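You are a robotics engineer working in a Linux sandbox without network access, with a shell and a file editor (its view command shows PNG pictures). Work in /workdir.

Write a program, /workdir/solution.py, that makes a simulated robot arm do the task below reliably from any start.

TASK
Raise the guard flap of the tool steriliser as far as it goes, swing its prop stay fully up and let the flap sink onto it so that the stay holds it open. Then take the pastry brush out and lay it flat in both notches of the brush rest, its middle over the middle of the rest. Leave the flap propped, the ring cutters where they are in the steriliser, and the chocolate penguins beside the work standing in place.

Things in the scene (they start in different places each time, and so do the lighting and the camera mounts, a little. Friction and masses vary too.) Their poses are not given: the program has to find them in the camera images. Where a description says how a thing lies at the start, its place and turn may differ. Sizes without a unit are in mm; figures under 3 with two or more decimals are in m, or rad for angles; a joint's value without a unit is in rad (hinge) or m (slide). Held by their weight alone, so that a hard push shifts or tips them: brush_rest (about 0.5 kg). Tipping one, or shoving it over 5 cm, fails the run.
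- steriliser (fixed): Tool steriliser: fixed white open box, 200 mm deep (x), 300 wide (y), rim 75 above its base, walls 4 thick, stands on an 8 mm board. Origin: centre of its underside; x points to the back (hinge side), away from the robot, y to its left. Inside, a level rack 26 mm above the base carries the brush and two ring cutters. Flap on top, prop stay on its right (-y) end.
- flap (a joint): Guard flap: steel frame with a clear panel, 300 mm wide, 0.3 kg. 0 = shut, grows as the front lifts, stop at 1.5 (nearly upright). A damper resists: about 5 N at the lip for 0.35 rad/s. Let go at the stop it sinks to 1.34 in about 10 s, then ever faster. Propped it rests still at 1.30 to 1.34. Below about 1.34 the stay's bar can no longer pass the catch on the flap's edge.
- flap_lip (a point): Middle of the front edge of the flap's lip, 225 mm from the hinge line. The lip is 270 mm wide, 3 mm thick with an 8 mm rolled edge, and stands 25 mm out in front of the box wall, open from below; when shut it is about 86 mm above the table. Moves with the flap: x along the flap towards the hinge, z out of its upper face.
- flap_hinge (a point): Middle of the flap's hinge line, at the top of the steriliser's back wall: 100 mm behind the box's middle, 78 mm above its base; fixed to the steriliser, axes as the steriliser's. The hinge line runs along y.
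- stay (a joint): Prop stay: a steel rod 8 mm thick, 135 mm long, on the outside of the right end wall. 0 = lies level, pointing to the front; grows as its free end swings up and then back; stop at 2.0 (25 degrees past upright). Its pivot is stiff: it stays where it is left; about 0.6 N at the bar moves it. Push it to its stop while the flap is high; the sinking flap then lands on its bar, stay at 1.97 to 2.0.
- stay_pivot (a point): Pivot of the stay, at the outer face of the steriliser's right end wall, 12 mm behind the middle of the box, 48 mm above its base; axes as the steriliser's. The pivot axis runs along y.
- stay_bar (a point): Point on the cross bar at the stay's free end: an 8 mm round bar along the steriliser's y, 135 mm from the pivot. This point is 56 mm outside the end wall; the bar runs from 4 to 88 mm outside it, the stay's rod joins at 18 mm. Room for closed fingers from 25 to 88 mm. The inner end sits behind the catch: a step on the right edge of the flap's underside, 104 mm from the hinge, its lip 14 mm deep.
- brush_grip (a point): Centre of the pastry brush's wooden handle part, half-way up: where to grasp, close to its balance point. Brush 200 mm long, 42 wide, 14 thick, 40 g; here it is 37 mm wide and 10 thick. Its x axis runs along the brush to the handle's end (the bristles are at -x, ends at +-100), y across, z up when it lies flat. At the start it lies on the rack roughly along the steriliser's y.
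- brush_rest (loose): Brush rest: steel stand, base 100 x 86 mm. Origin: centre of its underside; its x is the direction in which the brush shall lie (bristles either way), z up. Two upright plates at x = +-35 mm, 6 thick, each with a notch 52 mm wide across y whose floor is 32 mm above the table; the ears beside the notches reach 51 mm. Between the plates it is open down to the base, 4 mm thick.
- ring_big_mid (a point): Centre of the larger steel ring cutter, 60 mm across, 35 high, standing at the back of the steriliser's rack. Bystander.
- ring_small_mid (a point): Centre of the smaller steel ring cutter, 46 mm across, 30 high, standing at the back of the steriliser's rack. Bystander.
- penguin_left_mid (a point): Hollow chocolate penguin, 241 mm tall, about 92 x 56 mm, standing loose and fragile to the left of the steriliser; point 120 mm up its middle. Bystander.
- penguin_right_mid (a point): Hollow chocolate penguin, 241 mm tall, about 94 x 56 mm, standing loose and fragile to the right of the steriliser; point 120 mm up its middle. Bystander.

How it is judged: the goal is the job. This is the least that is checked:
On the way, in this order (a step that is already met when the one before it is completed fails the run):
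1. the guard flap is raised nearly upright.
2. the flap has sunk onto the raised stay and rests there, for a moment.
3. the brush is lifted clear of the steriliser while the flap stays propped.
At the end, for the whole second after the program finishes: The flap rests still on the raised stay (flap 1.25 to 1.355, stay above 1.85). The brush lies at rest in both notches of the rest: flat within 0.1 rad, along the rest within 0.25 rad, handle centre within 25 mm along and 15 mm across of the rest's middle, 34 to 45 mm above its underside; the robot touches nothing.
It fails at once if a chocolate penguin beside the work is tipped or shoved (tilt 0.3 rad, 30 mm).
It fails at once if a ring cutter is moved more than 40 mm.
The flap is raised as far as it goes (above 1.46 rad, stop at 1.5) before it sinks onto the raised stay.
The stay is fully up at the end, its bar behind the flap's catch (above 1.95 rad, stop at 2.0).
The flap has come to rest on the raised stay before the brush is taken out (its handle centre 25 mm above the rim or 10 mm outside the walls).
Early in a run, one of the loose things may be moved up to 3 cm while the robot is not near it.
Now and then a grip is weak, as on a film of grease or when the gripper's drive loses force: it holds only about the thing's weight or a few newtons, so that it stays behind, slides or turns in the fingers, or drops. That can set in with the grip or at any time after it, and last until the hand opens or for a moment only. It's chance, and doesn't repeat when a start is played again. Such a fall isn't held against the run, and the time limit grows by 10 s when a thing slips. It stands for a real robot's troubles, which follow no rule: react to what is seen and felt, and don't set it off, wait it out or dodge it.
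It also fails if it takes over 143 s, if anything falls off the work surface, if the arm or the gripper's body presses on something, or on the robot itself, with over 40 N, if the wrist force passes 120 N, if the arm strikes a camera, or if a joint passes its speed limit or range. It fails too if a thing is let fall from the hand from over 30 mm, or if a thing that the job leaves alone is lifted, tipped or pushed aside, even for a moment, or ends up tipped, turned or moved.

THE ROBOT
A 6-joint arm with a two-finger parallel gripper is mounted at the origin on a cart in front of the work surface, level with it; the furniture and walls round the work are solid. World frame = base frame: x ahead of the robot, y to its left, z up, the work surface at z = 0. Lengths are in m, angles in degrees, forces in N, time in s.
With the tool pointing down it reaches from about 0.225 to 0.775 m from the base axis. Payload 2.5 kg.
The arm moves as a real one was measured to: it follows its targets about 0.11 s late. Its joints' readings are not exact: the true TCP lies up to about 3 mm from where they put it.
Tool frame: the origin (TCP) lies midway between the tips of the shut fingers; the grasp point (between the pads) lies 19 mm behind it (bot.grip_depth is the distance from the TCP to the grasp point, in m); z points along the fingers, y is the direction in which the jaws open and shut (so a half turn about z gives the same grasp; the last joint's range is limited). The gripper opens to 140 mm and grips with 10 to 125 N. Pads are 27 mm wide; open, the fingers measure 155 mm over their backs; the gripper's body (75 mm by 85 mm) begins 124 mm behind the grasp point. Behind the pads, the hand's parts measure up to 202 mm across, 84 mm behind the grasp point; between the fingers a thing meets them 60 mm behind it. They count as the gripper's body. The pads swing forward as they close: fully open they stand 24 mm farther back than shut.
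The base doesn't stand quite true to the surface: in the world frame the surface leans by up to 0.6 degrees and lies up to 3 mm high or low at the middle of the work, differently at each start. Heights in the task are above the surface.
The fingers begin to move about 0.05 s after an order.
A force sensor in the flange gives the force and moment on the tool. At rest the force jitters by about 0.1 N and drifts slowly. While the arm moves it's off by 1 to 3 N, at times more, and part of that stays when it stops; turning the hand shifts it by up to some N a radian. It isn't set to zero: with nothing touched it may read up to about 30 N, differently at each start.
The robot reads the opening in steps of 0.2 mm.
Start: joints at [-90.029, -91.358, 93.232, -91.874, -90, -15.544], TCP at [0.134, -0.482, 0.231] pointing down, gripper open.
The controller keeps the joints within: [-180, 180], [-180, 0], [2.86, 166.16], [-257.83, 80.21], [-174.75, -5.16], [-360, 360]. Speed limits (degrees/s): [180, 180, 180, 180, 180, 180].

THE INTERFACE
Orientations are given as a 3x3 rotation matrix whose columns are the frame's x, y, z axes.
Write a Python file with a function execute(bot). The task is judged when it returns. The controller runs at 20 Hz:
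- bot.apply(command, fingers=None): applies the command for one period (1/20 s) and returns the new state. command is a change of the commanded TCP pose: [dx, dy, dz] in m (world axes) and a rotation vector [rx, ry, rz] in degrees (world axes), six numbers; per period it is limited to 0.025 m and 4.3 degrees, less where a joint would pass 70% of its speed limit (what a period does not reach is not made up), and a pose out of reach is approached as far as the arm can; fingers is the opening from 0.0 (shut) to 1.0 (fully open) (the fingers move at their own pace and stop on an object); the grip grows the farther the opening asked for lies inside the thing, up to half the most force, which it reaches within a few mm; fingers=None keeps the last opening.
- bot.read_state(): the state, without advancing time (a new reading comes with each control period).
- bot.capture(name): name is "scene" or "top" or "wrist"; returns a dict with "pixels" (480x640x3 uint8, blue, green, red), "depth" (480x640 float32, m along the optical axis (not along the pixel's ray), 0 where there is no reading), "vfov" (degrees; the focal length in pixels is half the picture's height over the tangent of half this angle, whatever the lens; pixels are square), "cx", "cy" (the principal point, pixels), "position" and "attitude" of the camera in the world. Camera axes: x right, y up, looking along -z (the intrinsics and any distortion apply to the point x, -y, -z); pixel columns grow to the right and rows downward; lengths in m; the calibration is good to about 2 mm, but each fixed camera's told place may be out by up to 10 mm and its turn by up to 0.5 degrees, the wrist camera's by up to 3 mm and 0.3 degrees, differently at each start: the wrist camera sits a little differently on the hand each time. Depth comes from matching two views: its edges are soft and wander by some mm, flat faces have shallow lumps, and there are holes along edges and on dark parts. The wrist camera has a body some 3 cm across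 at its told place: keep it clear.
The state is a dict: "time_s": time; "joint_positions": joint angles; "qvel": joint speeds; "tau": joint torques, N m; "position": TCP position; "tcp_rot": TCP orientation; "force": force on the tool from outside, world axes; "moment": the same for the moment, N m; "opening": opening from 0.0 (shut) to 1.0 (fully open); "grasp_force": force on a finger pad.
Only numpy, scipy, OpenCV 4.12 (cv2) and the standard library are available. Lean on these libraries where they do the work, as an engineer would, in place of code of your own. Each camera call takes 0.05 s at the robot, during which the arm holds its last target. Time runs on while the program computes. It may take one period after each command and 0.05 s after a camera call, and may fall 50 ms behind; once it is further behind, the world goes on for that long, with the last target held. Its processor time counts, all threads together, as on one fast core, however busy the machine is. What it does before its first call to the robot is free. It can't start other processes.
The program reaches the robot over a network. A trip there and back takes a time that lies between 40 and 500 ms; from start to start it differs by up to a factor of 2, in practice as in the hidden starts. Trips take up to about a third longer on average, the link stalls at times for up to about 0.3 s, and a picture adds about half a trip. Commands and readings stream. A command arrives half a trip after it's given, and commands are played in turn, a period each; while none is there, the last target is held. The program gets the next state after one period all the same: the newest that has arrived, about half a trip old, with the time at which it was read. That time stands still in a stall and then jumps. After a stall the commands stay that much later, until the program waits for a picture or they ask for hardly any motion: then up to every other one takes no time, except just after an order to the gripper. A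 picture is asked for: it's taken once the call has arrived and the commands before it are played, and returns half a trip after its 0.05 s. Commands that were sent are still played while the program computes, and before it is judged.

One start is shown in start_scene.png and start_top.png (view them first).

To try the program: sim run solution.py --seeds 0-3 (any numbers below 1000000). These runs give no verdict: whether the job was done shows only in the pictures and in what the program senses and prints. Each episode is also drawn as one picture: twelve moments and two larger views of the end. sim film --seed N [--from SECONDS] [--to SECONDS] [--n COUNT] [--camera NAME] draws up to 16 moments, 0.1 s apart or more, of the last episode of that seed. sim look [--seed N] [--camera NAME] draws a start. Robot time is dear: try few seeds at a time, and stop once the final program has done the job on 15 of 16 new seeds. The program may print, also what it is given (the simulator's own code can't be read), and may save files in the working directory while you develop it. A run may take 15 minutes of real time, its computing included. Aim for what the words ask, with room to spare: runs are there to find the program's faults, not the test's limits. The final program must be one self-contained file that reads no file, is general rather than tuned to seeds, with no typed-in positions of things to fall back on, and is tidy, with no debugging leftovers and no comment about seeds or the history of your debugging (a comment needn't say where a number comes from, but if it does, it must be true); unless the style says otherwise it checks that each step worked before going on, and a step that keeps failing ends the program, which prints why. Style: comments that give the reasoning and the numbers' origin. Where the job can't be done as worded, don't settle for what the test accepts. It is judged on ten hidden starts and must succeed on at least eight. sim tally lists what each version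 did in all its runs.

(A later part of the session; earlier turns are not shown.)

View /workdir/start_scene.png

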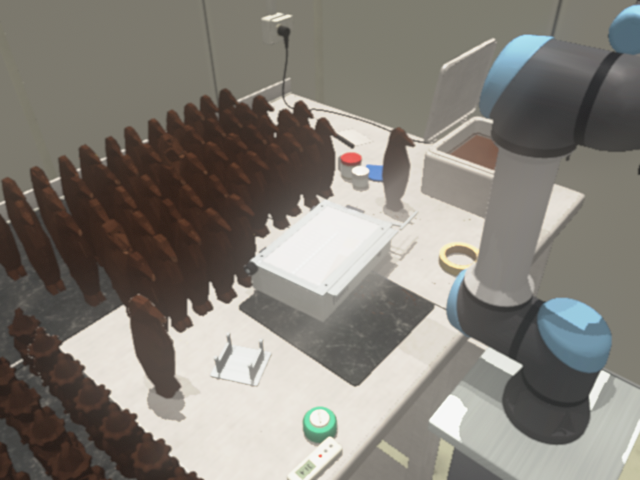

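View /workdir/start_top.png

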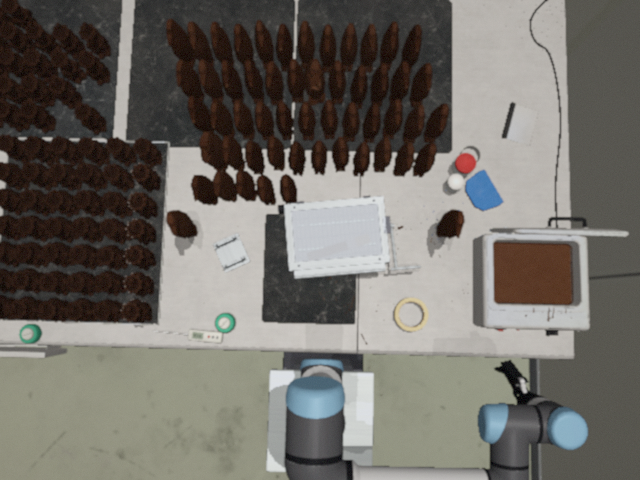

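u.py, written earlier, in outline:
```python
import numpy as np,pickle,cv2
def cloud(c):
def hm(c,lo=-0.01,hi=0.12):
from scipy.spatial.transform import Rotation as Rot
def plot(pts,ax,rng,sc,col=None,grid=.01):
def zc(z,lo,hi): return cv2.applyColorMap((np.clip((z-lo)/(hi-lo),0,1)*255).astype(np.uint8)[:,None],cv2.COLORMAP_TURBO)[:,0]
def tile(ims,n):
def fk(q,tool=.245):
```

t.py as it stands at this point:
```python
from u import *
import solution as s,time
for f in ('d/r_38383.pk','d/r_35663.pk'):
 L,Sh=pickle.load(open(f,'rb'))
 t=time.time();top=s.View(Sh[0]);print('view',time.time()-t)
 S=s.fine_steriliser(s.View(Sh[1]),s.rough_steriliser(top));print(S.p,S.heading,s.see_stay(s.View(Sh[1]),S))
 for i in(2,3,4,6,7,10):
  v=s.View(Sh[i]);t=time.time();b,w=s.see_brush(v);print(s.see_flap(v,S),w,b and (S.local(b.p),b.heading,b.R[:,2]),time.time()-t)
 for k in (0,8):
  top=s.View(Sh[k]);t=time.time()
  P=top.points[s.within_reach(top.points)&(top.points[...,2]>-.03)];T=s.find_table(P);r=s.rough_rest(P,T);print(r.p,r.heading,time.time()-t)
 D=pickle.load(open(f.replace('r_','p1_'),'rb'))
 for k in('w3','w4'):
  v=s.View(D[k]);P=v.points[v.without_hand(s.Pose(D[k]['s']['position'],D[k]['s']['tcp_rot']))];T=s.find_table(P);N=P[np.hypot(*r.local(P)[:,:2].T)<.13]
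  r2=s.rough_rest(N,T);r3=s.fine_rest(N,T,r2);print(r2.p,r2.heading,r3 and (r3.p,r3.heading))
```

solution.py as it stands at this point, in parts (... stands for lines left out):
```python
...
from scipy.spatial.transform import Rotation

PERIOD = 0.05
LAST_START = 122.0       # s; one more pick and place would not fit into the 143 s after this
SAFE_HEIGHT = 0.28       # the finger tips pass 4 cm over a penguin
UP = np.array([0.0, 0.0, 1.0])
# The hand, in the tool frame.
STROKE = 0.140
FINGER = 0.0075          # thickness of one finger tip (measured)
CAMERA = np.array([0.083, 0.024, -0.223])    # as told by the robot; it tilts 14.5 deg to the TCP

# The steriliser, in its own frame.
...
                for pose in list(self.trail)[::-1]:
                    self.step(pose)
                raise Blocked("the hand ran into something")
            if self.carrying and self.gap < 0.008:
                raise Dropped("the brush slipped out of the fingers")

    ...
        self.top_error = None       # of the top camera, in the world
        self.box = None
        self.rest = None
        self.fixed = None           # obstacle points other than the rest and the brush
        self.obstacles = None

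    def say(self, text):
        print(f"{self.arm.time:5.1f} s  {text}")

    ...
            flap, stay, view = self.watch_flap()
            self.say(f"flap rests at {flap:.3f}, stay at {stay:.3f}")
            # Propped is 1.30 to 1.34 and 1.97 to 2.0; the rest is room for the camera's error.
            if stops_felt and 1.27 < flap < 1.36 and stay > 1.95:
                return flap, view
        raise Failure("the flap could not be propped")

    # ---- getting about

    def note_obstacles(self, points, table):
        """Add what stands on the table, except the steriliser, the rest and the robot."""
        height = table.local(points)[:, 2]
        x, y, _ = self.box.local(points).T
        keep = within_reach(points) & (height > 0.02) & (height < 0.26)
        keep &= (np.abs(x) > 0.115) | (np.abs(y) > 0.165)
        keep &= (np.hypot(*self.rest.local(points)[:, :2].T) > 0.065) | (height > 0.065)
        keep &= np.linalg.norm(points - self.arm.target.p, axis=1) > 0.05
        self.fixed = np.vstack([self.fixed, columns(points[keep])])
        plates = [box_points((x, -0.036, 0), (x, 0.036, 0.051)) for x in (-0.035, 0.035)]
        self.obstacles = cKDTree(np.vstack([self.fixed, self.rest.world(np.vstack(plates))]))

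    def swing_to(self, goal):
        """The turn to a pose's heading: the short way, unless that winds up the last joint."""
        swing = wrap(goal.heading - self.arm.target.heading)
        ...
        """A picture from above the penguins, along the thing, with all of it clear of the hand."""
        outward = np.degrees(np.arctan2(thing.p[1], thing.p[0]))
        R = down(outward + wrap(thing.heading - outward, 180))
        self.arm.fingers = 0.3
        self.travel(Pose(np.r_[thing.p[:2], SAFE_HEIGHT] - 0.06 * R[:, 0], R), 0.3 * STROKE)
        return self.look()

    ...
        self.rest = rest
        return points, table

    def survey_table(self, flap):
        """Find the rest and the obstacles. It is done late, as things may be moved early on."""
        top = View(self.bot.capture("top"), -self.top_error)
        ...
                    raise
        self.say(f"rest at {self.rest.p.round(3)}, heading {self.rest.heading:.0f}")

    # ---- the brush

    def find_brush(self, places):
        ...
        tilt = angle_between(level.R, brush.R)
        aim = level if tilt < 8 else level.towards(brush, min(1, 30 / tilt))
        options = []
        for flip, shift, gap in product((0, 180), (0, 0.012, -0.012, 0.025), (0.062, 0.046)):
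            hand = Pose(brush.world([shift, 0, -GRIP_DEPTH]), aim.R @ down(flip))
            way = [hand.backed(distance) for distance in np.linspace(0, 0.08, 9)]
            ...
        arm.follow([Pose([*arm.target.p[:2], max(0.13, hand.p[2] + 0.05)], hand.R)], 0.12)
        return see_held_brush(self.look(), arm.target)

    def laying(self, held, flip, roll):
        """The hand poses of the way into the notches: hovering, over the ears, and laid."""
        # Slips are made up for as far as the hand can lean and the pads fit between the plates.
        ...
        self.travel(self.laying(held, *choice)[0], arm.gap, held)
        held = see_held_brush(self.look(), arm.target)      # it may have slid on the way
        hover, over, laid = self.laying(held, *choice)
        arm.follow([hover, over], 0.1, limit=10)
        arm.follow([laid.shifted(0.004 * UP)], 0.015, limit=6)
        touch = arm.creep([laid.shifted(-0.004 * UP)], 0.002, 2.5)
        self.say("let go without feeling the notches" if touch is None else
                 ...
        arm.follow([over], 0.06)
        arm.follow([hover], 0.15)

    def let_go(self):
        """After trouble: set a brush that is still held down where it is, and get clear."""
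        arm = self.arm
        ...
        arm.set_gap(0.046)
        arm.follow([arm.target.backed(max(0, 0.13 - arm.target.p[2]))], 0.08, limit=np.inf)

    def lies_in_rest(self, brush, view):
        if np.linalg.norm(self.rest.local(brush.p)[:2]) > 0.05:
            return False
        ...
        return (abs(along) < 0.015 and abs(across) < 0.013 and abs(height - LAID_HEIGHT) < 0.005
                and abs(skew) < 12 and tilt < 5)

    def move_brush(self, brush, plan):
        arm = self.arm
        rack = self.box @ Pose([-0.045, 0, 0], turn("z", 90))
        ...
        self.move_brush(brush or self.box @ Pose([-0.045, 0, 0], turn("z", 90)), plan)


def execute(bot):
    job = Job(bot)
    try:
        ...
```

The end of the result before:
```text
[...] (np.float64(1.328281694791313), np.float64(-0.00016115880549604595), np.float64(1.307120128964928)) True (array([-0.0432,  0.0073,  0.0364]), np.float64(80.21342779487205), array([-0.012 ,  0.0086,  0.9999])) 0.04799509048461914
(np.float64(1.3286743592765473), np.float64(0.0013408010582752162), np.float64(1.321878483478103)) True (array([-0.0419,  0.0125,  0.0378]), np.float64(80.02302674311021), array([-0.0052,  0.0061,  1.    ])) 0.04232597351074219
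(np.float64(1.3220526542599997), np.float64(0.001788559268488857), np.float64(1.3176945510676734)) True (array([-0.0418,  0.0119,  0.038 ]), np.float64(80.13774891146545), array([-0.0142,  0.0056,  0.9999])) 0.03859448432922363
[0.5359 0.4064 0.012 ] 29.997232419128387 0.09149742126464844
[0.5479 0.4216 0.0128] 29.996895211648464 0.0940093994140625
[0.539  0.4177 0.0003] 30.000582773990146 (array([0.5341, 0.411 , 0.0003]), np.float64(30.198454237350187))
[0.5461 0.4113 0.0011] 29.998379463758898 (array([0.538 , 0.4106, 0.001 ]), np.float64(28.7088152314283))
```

```bash
cd /workdir; cat solution.py wrap.txt > dev.py; sim run dev.py --seeds 1-3
```

```text
seed 1: ran (67.77 s, 1.58 s of it while the program computed)
  peaks (forces smoothed over 0.04 s; joint_speed as a share of its limit): {'wrist_N': 20.05, 'joint_speed': 0.49}
  printed:
     15.2 s  flap at its stop, felt -1.5 mm from where it was expected
     20.5 s  stay at its stop, felt -1.8 mm from where it was expected
     37.6 s  flap rests at 1.301, stay at 1.967
     41.5 s  rest at [0.519 0.371 0.001], heading 43
     48.9 s  gripped 24.1 mm with 63 N
     51.3 s  laying with a lean of -8 deg and 27 mm of room
     62.1 s  notches felt -1.1 mm from where expected
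     65.7 s  brush lies +3 mm along, -1 across, top at 43, skew -0.2 deg, tilt 1.0 deg
     65.7 s  done: the flap is propped and the brush lies in its rest
    d/r_38383.pk
seed 2: ran (63.33 s, 1.62 s of it while the program computed)
  peaks (forces smoothed over 0.04 s; joint_speed as a share of its limit): {'wrist_N': 25.67, 'joint_speed': 0.56}
  printed:
     16.1 s  flap at its stop, felt -0.8 mm from where it was expected
     22.4 s  stay at its stop, felt -1.1 mm from where it was expected
     29.9 s  flap rests at 1.325, stay at 1.985
     34.8 s  rest at [0.534 0.412 0.001], heading 29
     43.3 s  gripped 24.2 mm with 63 N
     45.8 s  laying with a lean of 0 deg and 40 mm of room
     57.1 s  notches felt -0.6 mm from where expected
     61.0 s  brush lies +3 mm along, +0 across, top at 42, skew +0.5 deg, tilt 1.0 deg
     61.0 s  done: the flap is propped and the brush lies in its rest
    d/r_35663.pk
seed 3: ran (68.97 s, 1.52 s of it while the program computed)
  peaks (forces smoothed over 0.04 s; joint_speed as a share of its limit): {'wrist_N': 26.41, 'joint_speed': 0.52}
  printed:
     15.5 s  flap at its stop, felt -0.8 mm from where it was expected
     21.1 s  stay at its stop, felt -1.9 mm from where it was expected
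     37.4 s  flap rests at 1.304, stay at 1.970
     41.7 s  rest at [ 0.387  0.413 -0.001], heading 18
     50.0 s  gripped 24.1 mm with 63 N
     52.2 s  laying with a lean of 0 deg and 26 mm of room
     63.1 s  notches felt -1.4 mm from where expected
     66.8 s  brush lies +2 mm along, +1 across, top at 42, skew +0.4 deg, tilt 1.0 deg
     66.8 s  done: the flap is propped and the brush lies in its rest
    d/r_35745.pk
seed 1 drawn, picture: /workdir/pics/film_8_1.png
seed 2 drawn, picture: /workdir/pics/film_8_2.png
seed 3 drawn, picture: /workdir/pics/film_8_3.png
3 run
```

```bash
cd /workdir; python3 -c "
from u import *
cv2.imwrite('m.png',np.vstack([trace(f'd/r_{k}.pk',5,25) for k in (38383,35663,35745)]+[trace(f'd/r_{k}.pk',40,68) for k in (38383,35663)]))
ims=[]
for k in (38383,35745):
 L,S=pickle.load(open(f'd/r_{k}.pk','rb'))
 ims+=[s['pixels'] for s in S[-5:]]+[S[-7]['pixels']]
cv2.imwrite('n.png',tile(ims,3))
"
```

View /workdir/m.png

View /workdir/n.png

View /workdir/pics/film_8_1.png

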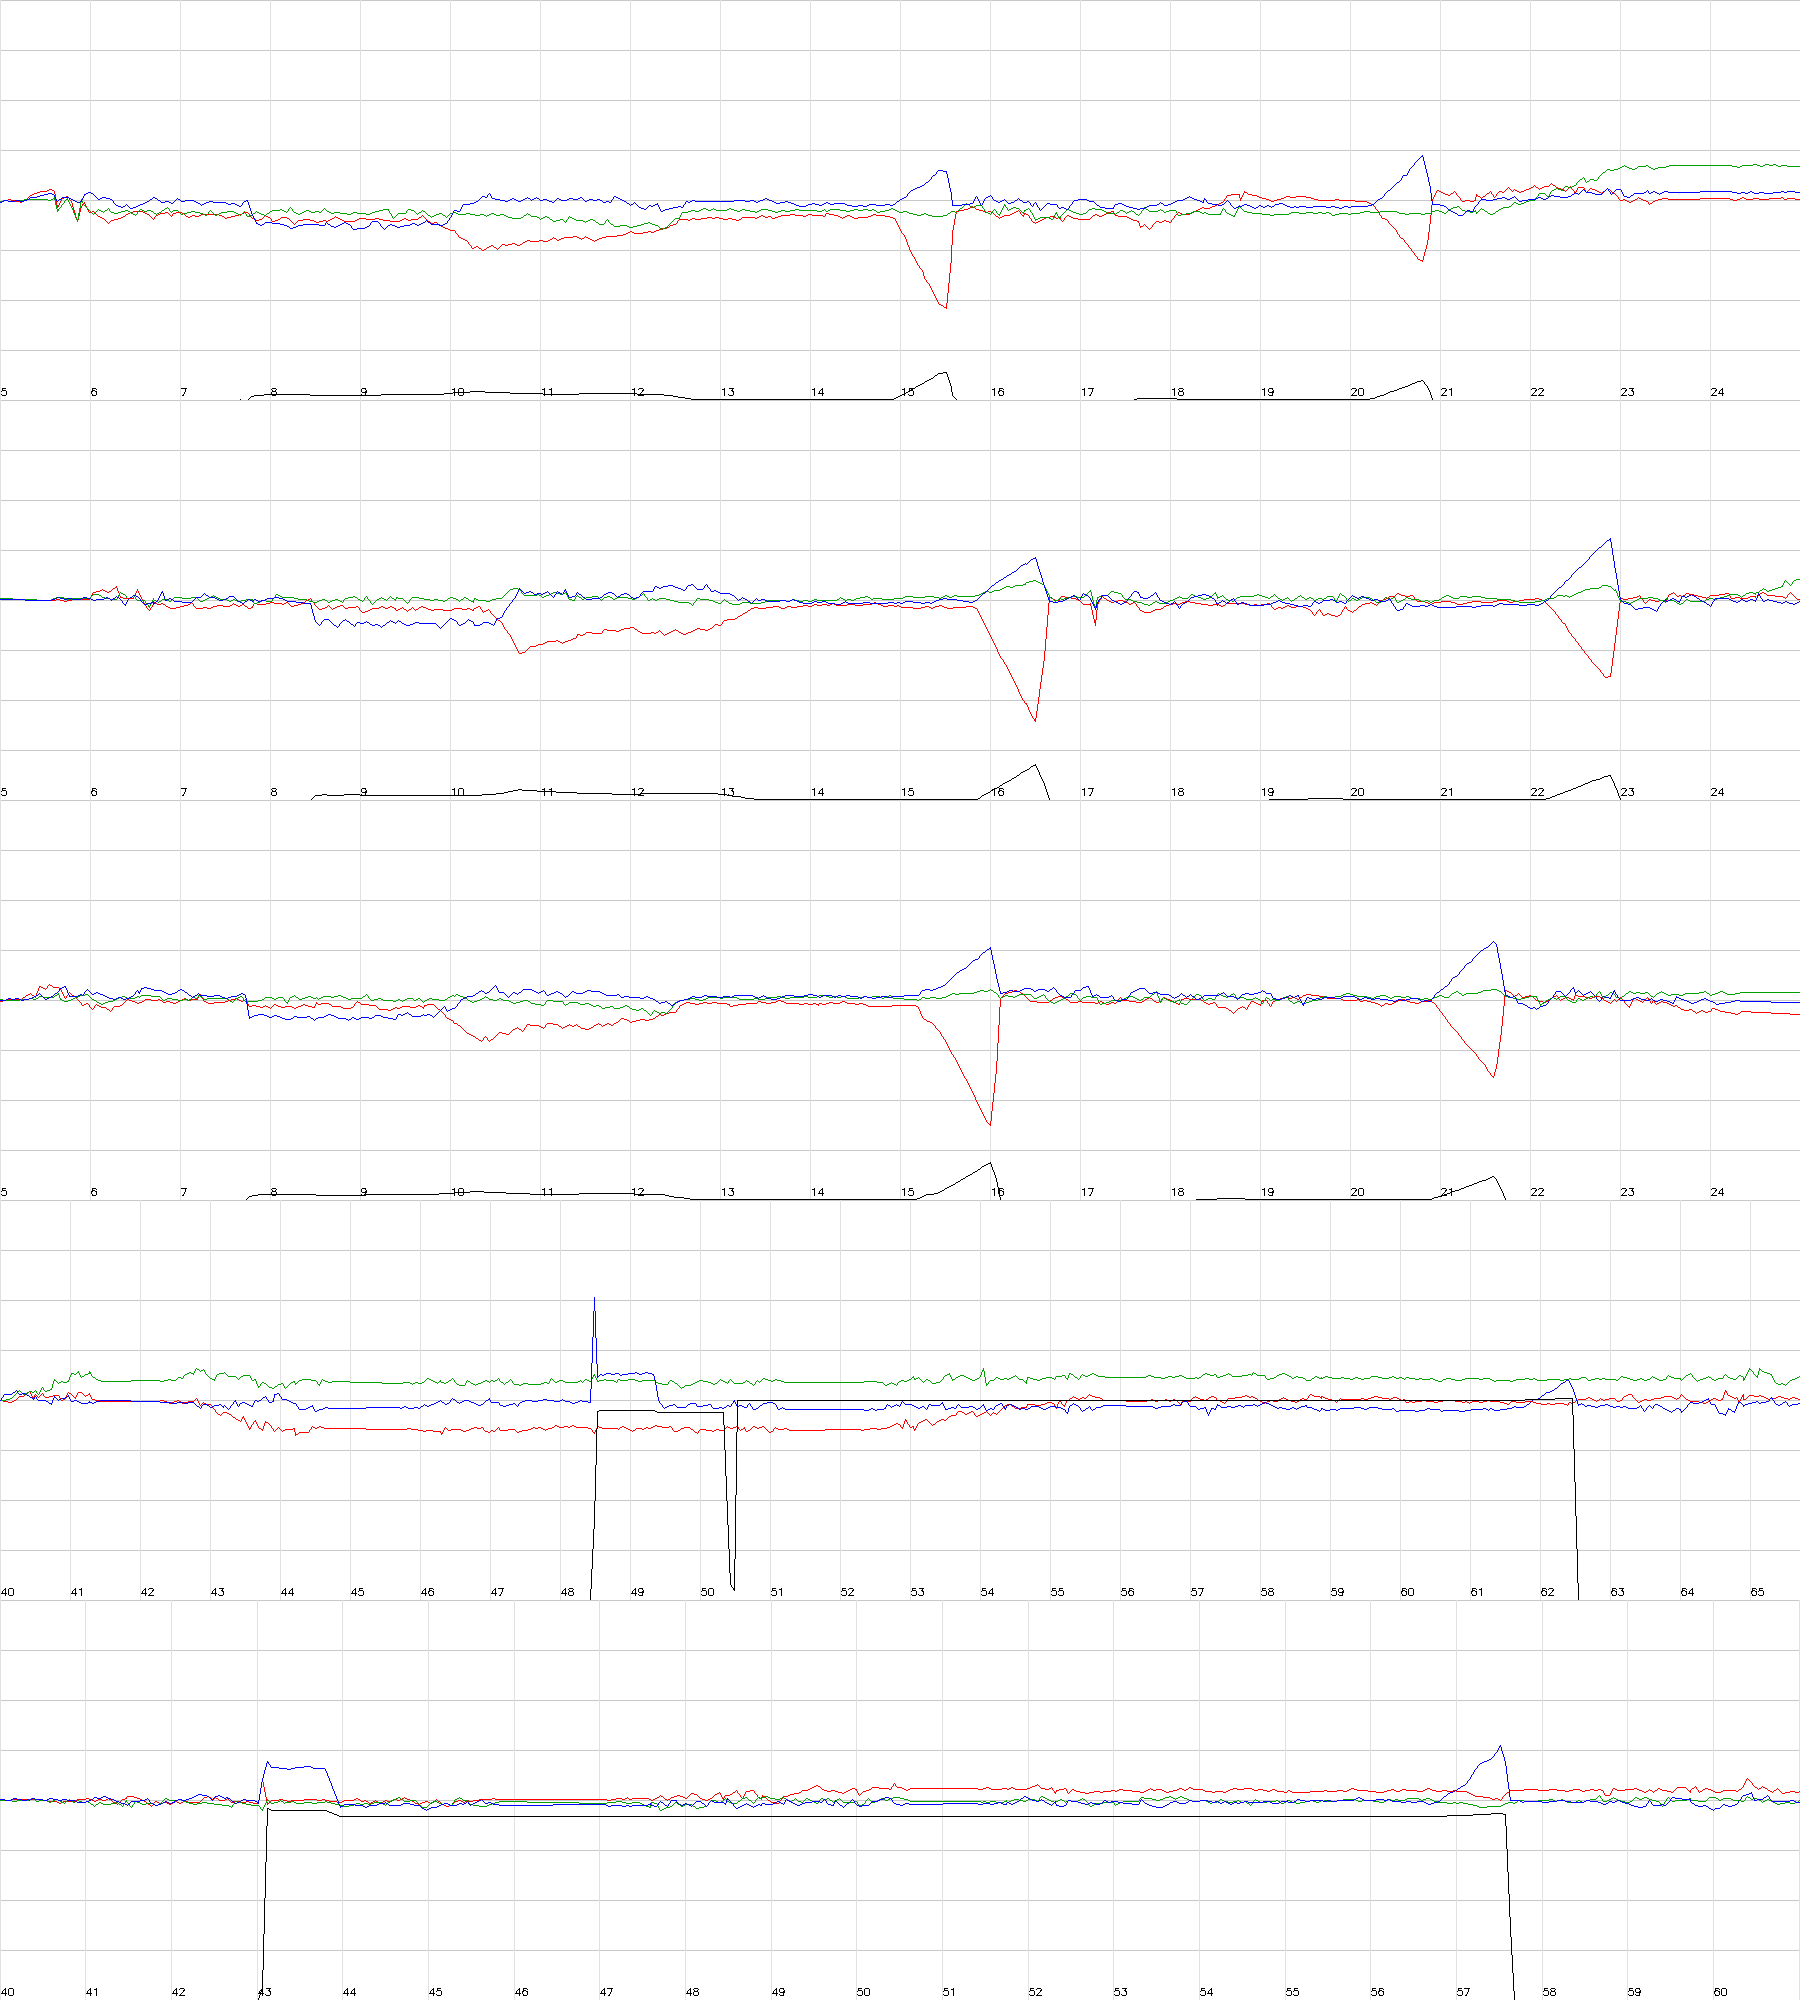

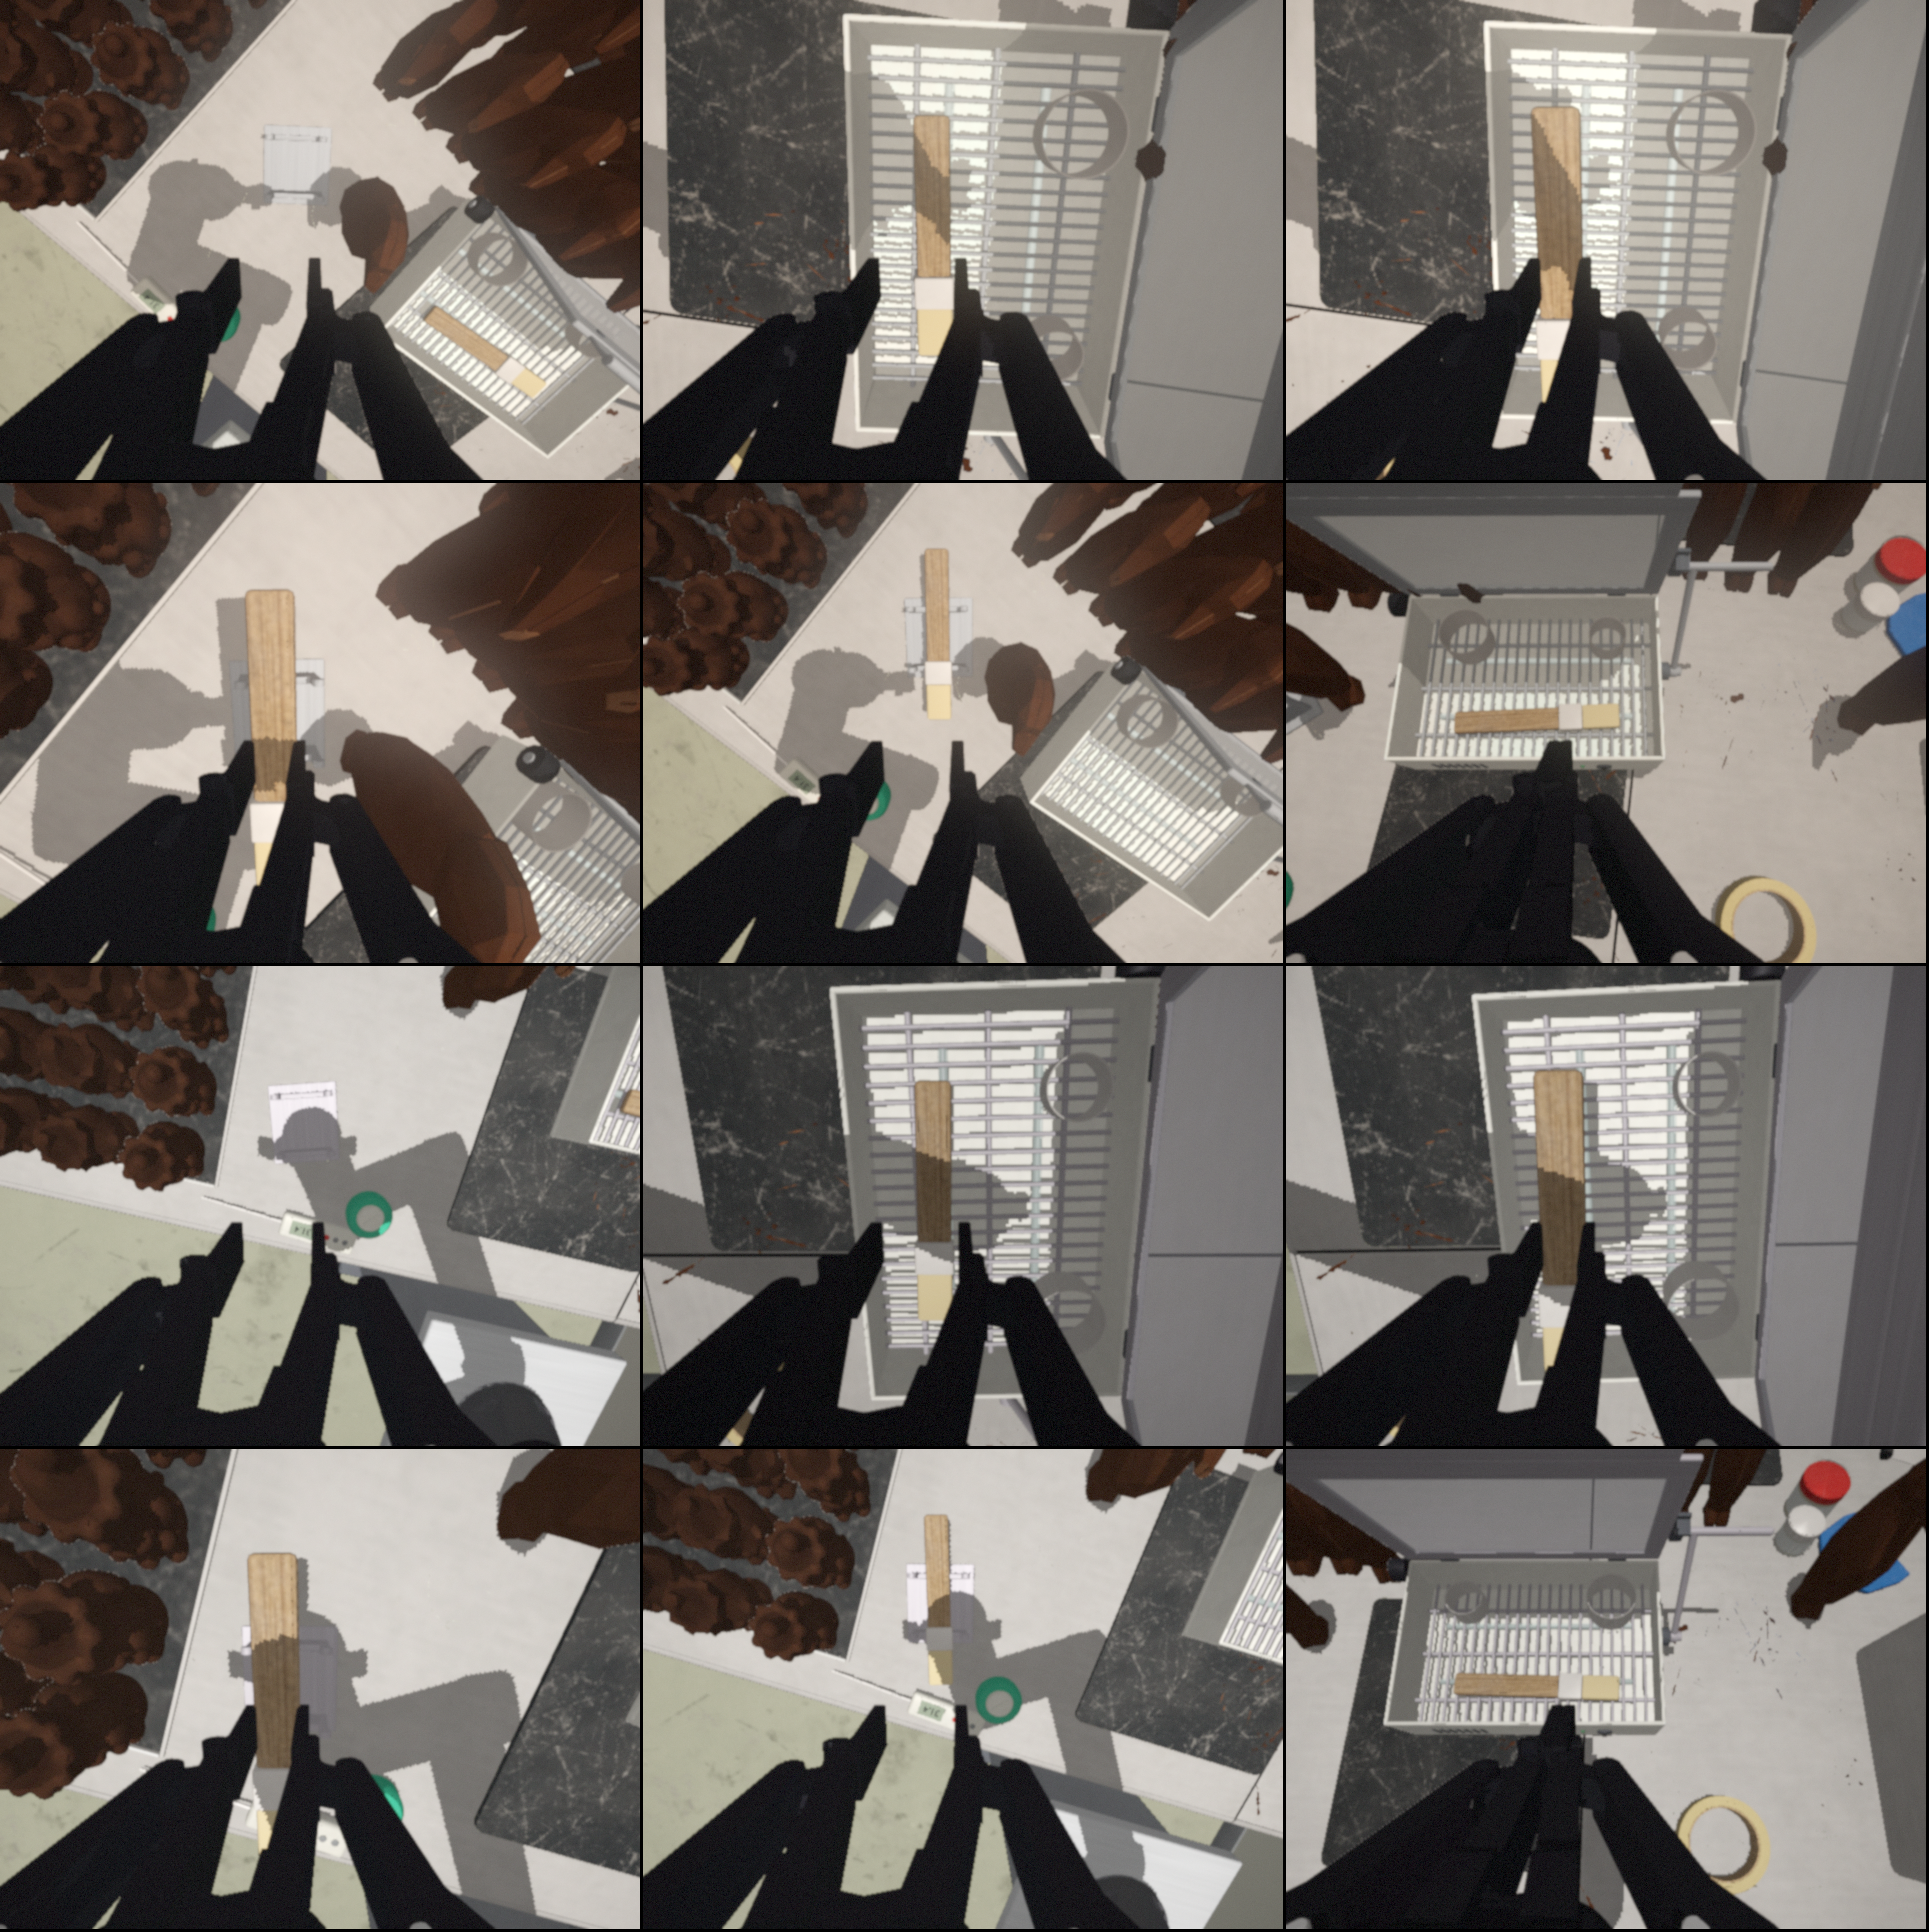

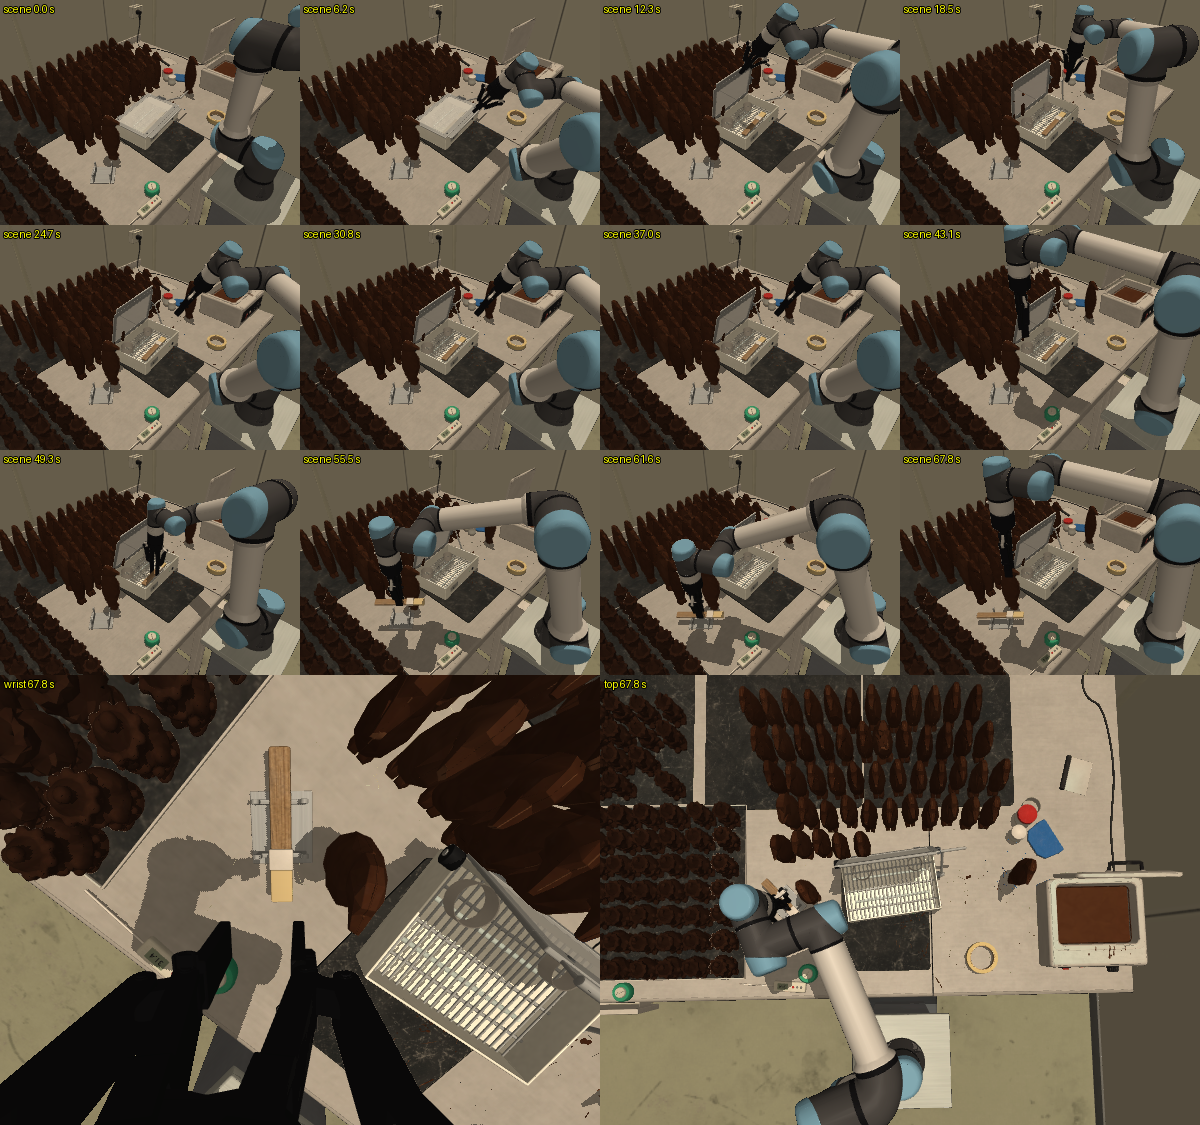

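```bash
cd /workdir; cat > ed.py <<'E'
s=open('solution.py').read()
def rep(a,b):
    global s
    assert s.count(a)==1,a
    s=s.replace(a,b)
def between(a,b,new):
    global s
    i=s.index(a);j=s.index(b,i)
    s=s[:i]+new+s[j:]
rep("LAST_START = 122.0 ","LAST_START = 120.0 ")
rep("CAMERA = np","FIRM_GRIP = 15.0         # N; a sound grip reads about 60\nCAMERA = np")
rep("""        self.obstacles = None

""","""        self.obstacles = None       # all of them and the rest, as a search tree

""")
rep("stay > 1.95:","stay > 1.945:")
between("    def note_obstacles","    def swing_to",'''    def note_obstacles(self, points, table):
        """Add what stands on the table, except the steriliser (known exactly) and the robot."""
        height = table.local(points)[:, 2]
        x, y, _ = self.box.local(points).T
        keep = within_reach(points) & (height > 0.02) & (height < 0.26)
        keep &= (np.abs(x) > 0.115) | (np.abs(y) > 0.165)
        keep &= np.linalg.norm(points - self.arm.target.p, axis=1) > 0.05
        self.fixed = np.vstack([self.fixed, columns(points[keep])])
        self.obstacles = cKDTree(self.fixed)

''')
between("    def survey_table","    # ---- the brush",'''    def survey_table(self):
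        """Find the rest and the obstacles. It is done late, as things may be moved early on."""
        top = View(self.bot.capture("top"), -self.top_error)
        points = top.points[top.solid]
        self.note_obstacles(points, find_table(points))
        # A penguin may hide the rest from above; then the scene camera gives the first guess.
        for name in ("top", "scene"):
            view = top if name == "top" else View(self.bot.capture(name))
            points = view.points[within_reach(view.points) & (view.points[..., 2] > -0.03)]
            try:
                self.rest = rough_rest(points, find_table(points))
                self.note_obstacles(*self.measure_rest(self.look_over(self.rest)))
                break
            except Failure as trouble:
                self.say(f"{name} camera: {trouble}")
        else:
            raise Failure("the brush rest is not to be found")
        # The rest is an obstacle on the way, but not for laying the brush into it.
        x, y, z = self.rest.local(self.fixed).T
        self.fixed = self.fixed[(np.hypot(x, y) > 0.07) | (z > 0.065)]
        self.say(f"rest at {self.rest.p.round(3)}, heading {self.rest.heading:.0f}")

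''')
between("    def pick(","    def laying",'''    def grip(self, hand, gap):
        """Go over the brush, look again from close by, and close the fingers on it."""
        arm = self.arm
        arm.fingers = gap / STROKE
        self.travel(hand.backed(0.08), gap)
        view = self.look()
        brush, whole = see_brush(view)
        if whole:
            hand, gap = self.plan_grasp(brush, view)
            arm.fingers = gap / STROKE
            self.travel(hand.backed(0.07), gap)
        arm.follow([hand.backed(0.014)], 0.08, limit=12)
        arm.follow([hand.backed(0.003)], 0.02, limit=12)
        if arm.creep([hand], 0.004, 4.0) is not None:       # the tips are on the ground already
            arm.follow([arm.target.backed(0.002)], 0.02)
        arm.set_gap(0.0)
        self.say(f"gripped {1000 * arm.gap:.1f} mm with {arm.state['grasp_force']:.0f} N")
        if not 0.018 < arm.gap < 0.045:
            raise Failure("the fingers did not close on the handle")
        if arm.state["grasp_force"] < FIRM_GRIP:
            raise Failure("the grip feels too weak to lift with")

    def lift(self):
        """Lift the gripped brush to the carrying height; returns its pose in the hand."""
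        arm = self.arm
        arm.carrying = True
        height = max(CARRY_HEIGHT, arm.target.p[2] + 0.05)
        arm.follow([arm.target.backed(0.02)], 0.05)
        arm.follow([Pose([*arm.target.p[:2], height], arm.target.R)], 0.12)
        held = see_held_brush(self.look(), arm.target)
        if arm.state["grasp_force"] < FIRM_GRIP or held.local([0, 0, 0])[2] > -0.004:
            raise Failure("the brush is slipping in the fingers")
        return held

''')
rep("UP = np","CARRY_HEIGHT = 0.13      # the brush clears the steriliser's rim by 4 cm, and cannot fall far\nUP = np")
rep("0.1, limit=10)","0.1, limit=12)")
rep("0.015, limit=6)","0.012, limit=8)")
between("    def let_go","    def lies_in_rest",'''    def let_go(self, source):
        """After trouble: put a brush that is still held back where it came from, and get clear."""
        arm = self.arm
        try:
            if arm.carrying:
                arm.hold(0.1)
                if arm.target.p[2] > source.p[2] + 0.03 or abs(arm.target.p - source.p).max() > 0.03:
                    self.travel(source.backed(0.08), arm.gap, Pose([0, 0, -GRIP_DEPTH], down(0)))
                    arm.follow([source.backed(0.01)], 0.05, limit=30)
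                arm.creep([source], 0.004, 3.0)
        except Dropped as trouble:
            self.say(trouble)
        arm.carrying = False
        arm.set_gap(NARROW)
        rise = max(0, CARRY_HEIGHT - arm.target.p[2])
        arm.follow([arm.target.backed(rise)], 0.08, limit=np.inf)

''')
between("    def move_brush","def execute",'''    def move_brush(self, plan):
        """Pick and lay until the brush is seen lying right; plan is a first grasp, or None."""
        arm = self.arm
        rack = self.box @ Pose([-0.045, 0, 0], turn("z", 90))       # the front half of the rack
        likely = rack
        for tries_left in range(5, -1, -1):
            if plan is None:
                brush, view = self.find_brush([likely, rack, self.rest])
                if self.lies_in_rest(brush, view):
                    return
                plan = self.plan_grasp(brush, view)
            if not tries_left or arm.time > LAST_START:
                break
            source = plan[0]
            try:
                self.grip(*plan)
                source = arm.target
                self.lay(self.lift())
                likely = self.rest
            except Failure as trouble:
                self.say(trouble)
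                arm.carrying &= arm.gap > EMPTY
                put_back = arm.carrying
                self.let_go(source)
                likely = arm.target
                if put_back and isinstance(trouble, Blocked):       # the rest may have moved
                    self.measure_rest(self.look_over(self.rest))
            plan = None
        raise Failure("the brush could not be laid in the rest")

    def run(self):
        flap, view = self.prop_flap()
        self.fixed = steriliser_points(self.box, flap)
        brush, whole = see_brush(view)
        plan = self.plan_grasp(brush, view) if whole else None
        self.survey_table()
        self.move_brush(plan)


''')
rep("""                arm.hold(0.1)
                if arm.target.p[2] > source.p[2] + 0.03 or abs(arm.target.p - source.p).max() > 0.03:
""","""                if np.linalg.norm(arm.target.p - source.p) > 0.025:
                    self.rise()
""")
rep("""        rise = max(0, CARRY_HEIGHT - arm.target.p[2])
        arm.follow([arm.target.backed(rise)], 0.08, limit=np.inf)
""","""        self.rise()
""")
rep("    def let_go",'''    def rise(self):
        """Draw the hand back along its fingers, if it is lower than the carrying height."""
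        hand = self.arm.target
        self.arm.follow([hand.backed(max(0, CARRY_HEIGHT - hand.p[2]))], 0.08, limit=np.inf)

    def let_go''')
rep("self.gap < 0.008","self.gap < EMPTY")
rep("(0.062, 0.046)","(WIDE, NARROW)")
rep("FIRM_GRIP = 15.0","WIDE, NARROW = 0.062, 0.046      # openings to go round the handle with\nEMPTY = 0.008            # fingers closer than this hold nothing\nFIRM_GRIP = 15.0")
rep("self.arm.fingers = 0.3\n","self.arm.fingers = NARROW / STROKE\n")
rep("0.3 * STROKE)","NARROW)")
rep("""# obstacle points other than the rest and the brush""","# obstacle points other than the rest")
open('solution.py','w').write(s)
E
python3 ed.py
cat > t.py <<'E'
from u import *
import solution as s,time
L,Sh=pickle.load(open('d/r_38383.pk','rb'))
for f in ('d/p1_38383.pk','d/p1_35663.pk'):
 D=pickle.load(open(f,'rb'))
 for k in ('top','scene'):
  top=s.View(D[k]);P=top.points[s.within_reach(top.points)&(top.points[...,2]>-.03)];T=s.find_table(P)
  try: r=s.rough_rest(P,T);print(k,r.p,r.heading)
  except Exception as e: print(k,e)
E
python3 t.py
cat > inj.txt <<'E'

# fault injection, development only
_follow = Arm.follow; _step = Arm.step; _lay = Job.lay; _stay = Job.raise_stay; _init = Job.survey_steriliser
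F = dict(mode=None, done=False, n=0)
def _sv(self):
    r = _init(self)
    F['job'] = self
    return r
Job.survey_steriliser = _sv
def step(self, pose):
    if self.carrying and not F['done'] and MODE in ('box', 'mid', 'near', 'rim'):
        j = F['job']; l = j.box.local(pose.p)
        hit = dict(box=l[2] > .10, rim=l[0] < -.09 or l[1] > .12, mid=pose.p[1] > .2, near=np.hypot(*j.rest.local(pose.p)[:2]) < .04)[MODE]
        if hit:
            self.fingers = .25; F['done'] = True; F['n'] = 4; print('INJECT drop', pose.p)
    elif F['n']:
        F['n'] -= 1
        if not F['n']: self.fingers = 0.
    _step(self, pose)
Arm.step = step
def lay(self, held):
    if MODE == 'shift' and not F['done']:
        F['done'] = True; self.rest = self.rest @ Pose([0, .022, 0]); print('INJECT rest error')
    _lay(self, held)
Job.lay = lay
def stay(self, a, e):
    if SKIP and not F.get('skipped'):
        F['skipped'] = True; raise Failure('INJECT stay skipped')
    _stay(self, a, e)
Job.raise_stay = stay
E
mk(){ (cat solution.py; echo "MODE='$1';SKIP=$2"; cat inj.txt wrap.txt) > dev_$1.py; }
mk mid 0; mk shift 0; mk rim 1; mk near 0
sim run dev_mid.py --seeds 4; sim run dev_shift.py --seeds 8; sim run dev_rim.py --seeds 11;  sim run dev_near.py --seeds 27
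```

```text
top [0.492  0.4017 0.0031] 46.001491684449775
scene [ 0.5101  0.3825 -0.0019] 46.00102673322762
top [0.5359 0.4064 0.012 ] 29.997232419128387
scene [ 0.524   0.4155 -0.0047] 29.99680896071469
seed 4: ran (99.36 s, 2.14 s of it while the program computed)
  peaks (forces smoothed over 0.04 s; joint_speed as a share of its limit): {'wrist_N': 20.11, 'joint_speed': 0.5}
  printed:
     15.2 s  flap at its stop, felt -1.4 mm from where it was expected
     20.9 s  stay at its stop, felt -1.9 mm from where it was expected
     29.1 s  flap rests at 1.331, stay at 1.993
     33.1 s  rest at [0.44  0.401 0.001], heading 35
     45.0 s  gripped 24.1 mm with 63 N
     47.2 s  laying with a lean of 0 deg and 40 mm of room
    INJECT drop [0.4259 0.2003 0.13  ]
     50.1 s  the brush slipped out of the fingers
     61.3 s  gripped 24.4 mm with 62 N
     63.9 s  the brush is slipping in the fingers
     82.5 s  gripped 24.4 mm with 62 N
     85.0 s  laying with a lean of 0 deg and 40 mm of room
     93.6 s  notches felt -0.0 mm from where expected
     97.2 s  brush lies +2 mm along, -0 across, top at 43, skew +0.1 deg, tilt 2.5 deg
     97.2 s  done: the flap is propped and the brush lies in its rest
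    d/r_38276.pk
seed 4 drawn, picture: /workdir/pics/film_9_4.png
1 run
seed 8: ran (63.5 s, 0.47 s of it while the program computed)
  peaks (forces smoothed over 0.04 s; joint_speed as a share of its limit): {'wrist_N': 28.09, 'joint_speed': 0.53}
  printed:
     16.3 s  flap at its stop, felt -1.4 mm from where it was expected
     22.5 s  stay at its stop, felt -0.9 mm from where it was expected
     39.5 s  flap rests at 1.298, stay at 1.962
     43.3 s  rest at [0.568 0.293 0.001], heading 49
     61.2 s  giving up: the brush is not to be found
    d/r_35328.pk
seed 8 drawn, picture: /workdir/pics/film_10_8.png
1 run
seed 11: ran (35.8 s, 0.13 s of it while the program computed)
  peaks (forces smoothed over 0.04 s; joint_speed as a share of its limit): {'wrist_N': 30.71, 'joint_speed': 0.51}
  printed:
     16.4 s  flap at its stop, felt -1.5 mm from where it was expected
     16.4 s  INJECT stay skipped
     33.3 s  giving up: the flap is not to be seen
    d/r_34075.pk
seed 11 drawn, picture: /workdir/pics/film_11_11.png
1 run
seed 27: ran (64.07 s, 1.6 s of it while the program computed)
  peaks (forces smoothed over 0.04 s; joint_speed as a share of its limit): {'wrist_N': 21.54, 'joint_speed': 0.57}
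  printed:
     15.8 s  flap at its stop, felt +0.6 mm from where it was expected
     22.1 s  stay at its stop, felt -1.2 mm from where it was expected
     40.4 s  flap rests at 1.294, stay at 1.957
     44.1 s  rest at [0.47  0.292 0.003], heading 40
     52.7 s  gripped 24.2 mm with 62 N
     54.9 s  laying with a lean of -12 deg and 19 mm of room
    INJECT drop [0.4417 0.2729 0.13  ]
     59.0 s  the brush is not to be seen in the hand
     61.9 s  brush lies -20 mm along, +5 across, top at 42, skew -0.5 deg, tilt 0.2 deg
     61.9 s  giving up: there is no room for the fingers beside the brush
    d/r_35114.pk
seed 27 drawn, picture: /workdir/pics/film_12_27.png
1 run
```

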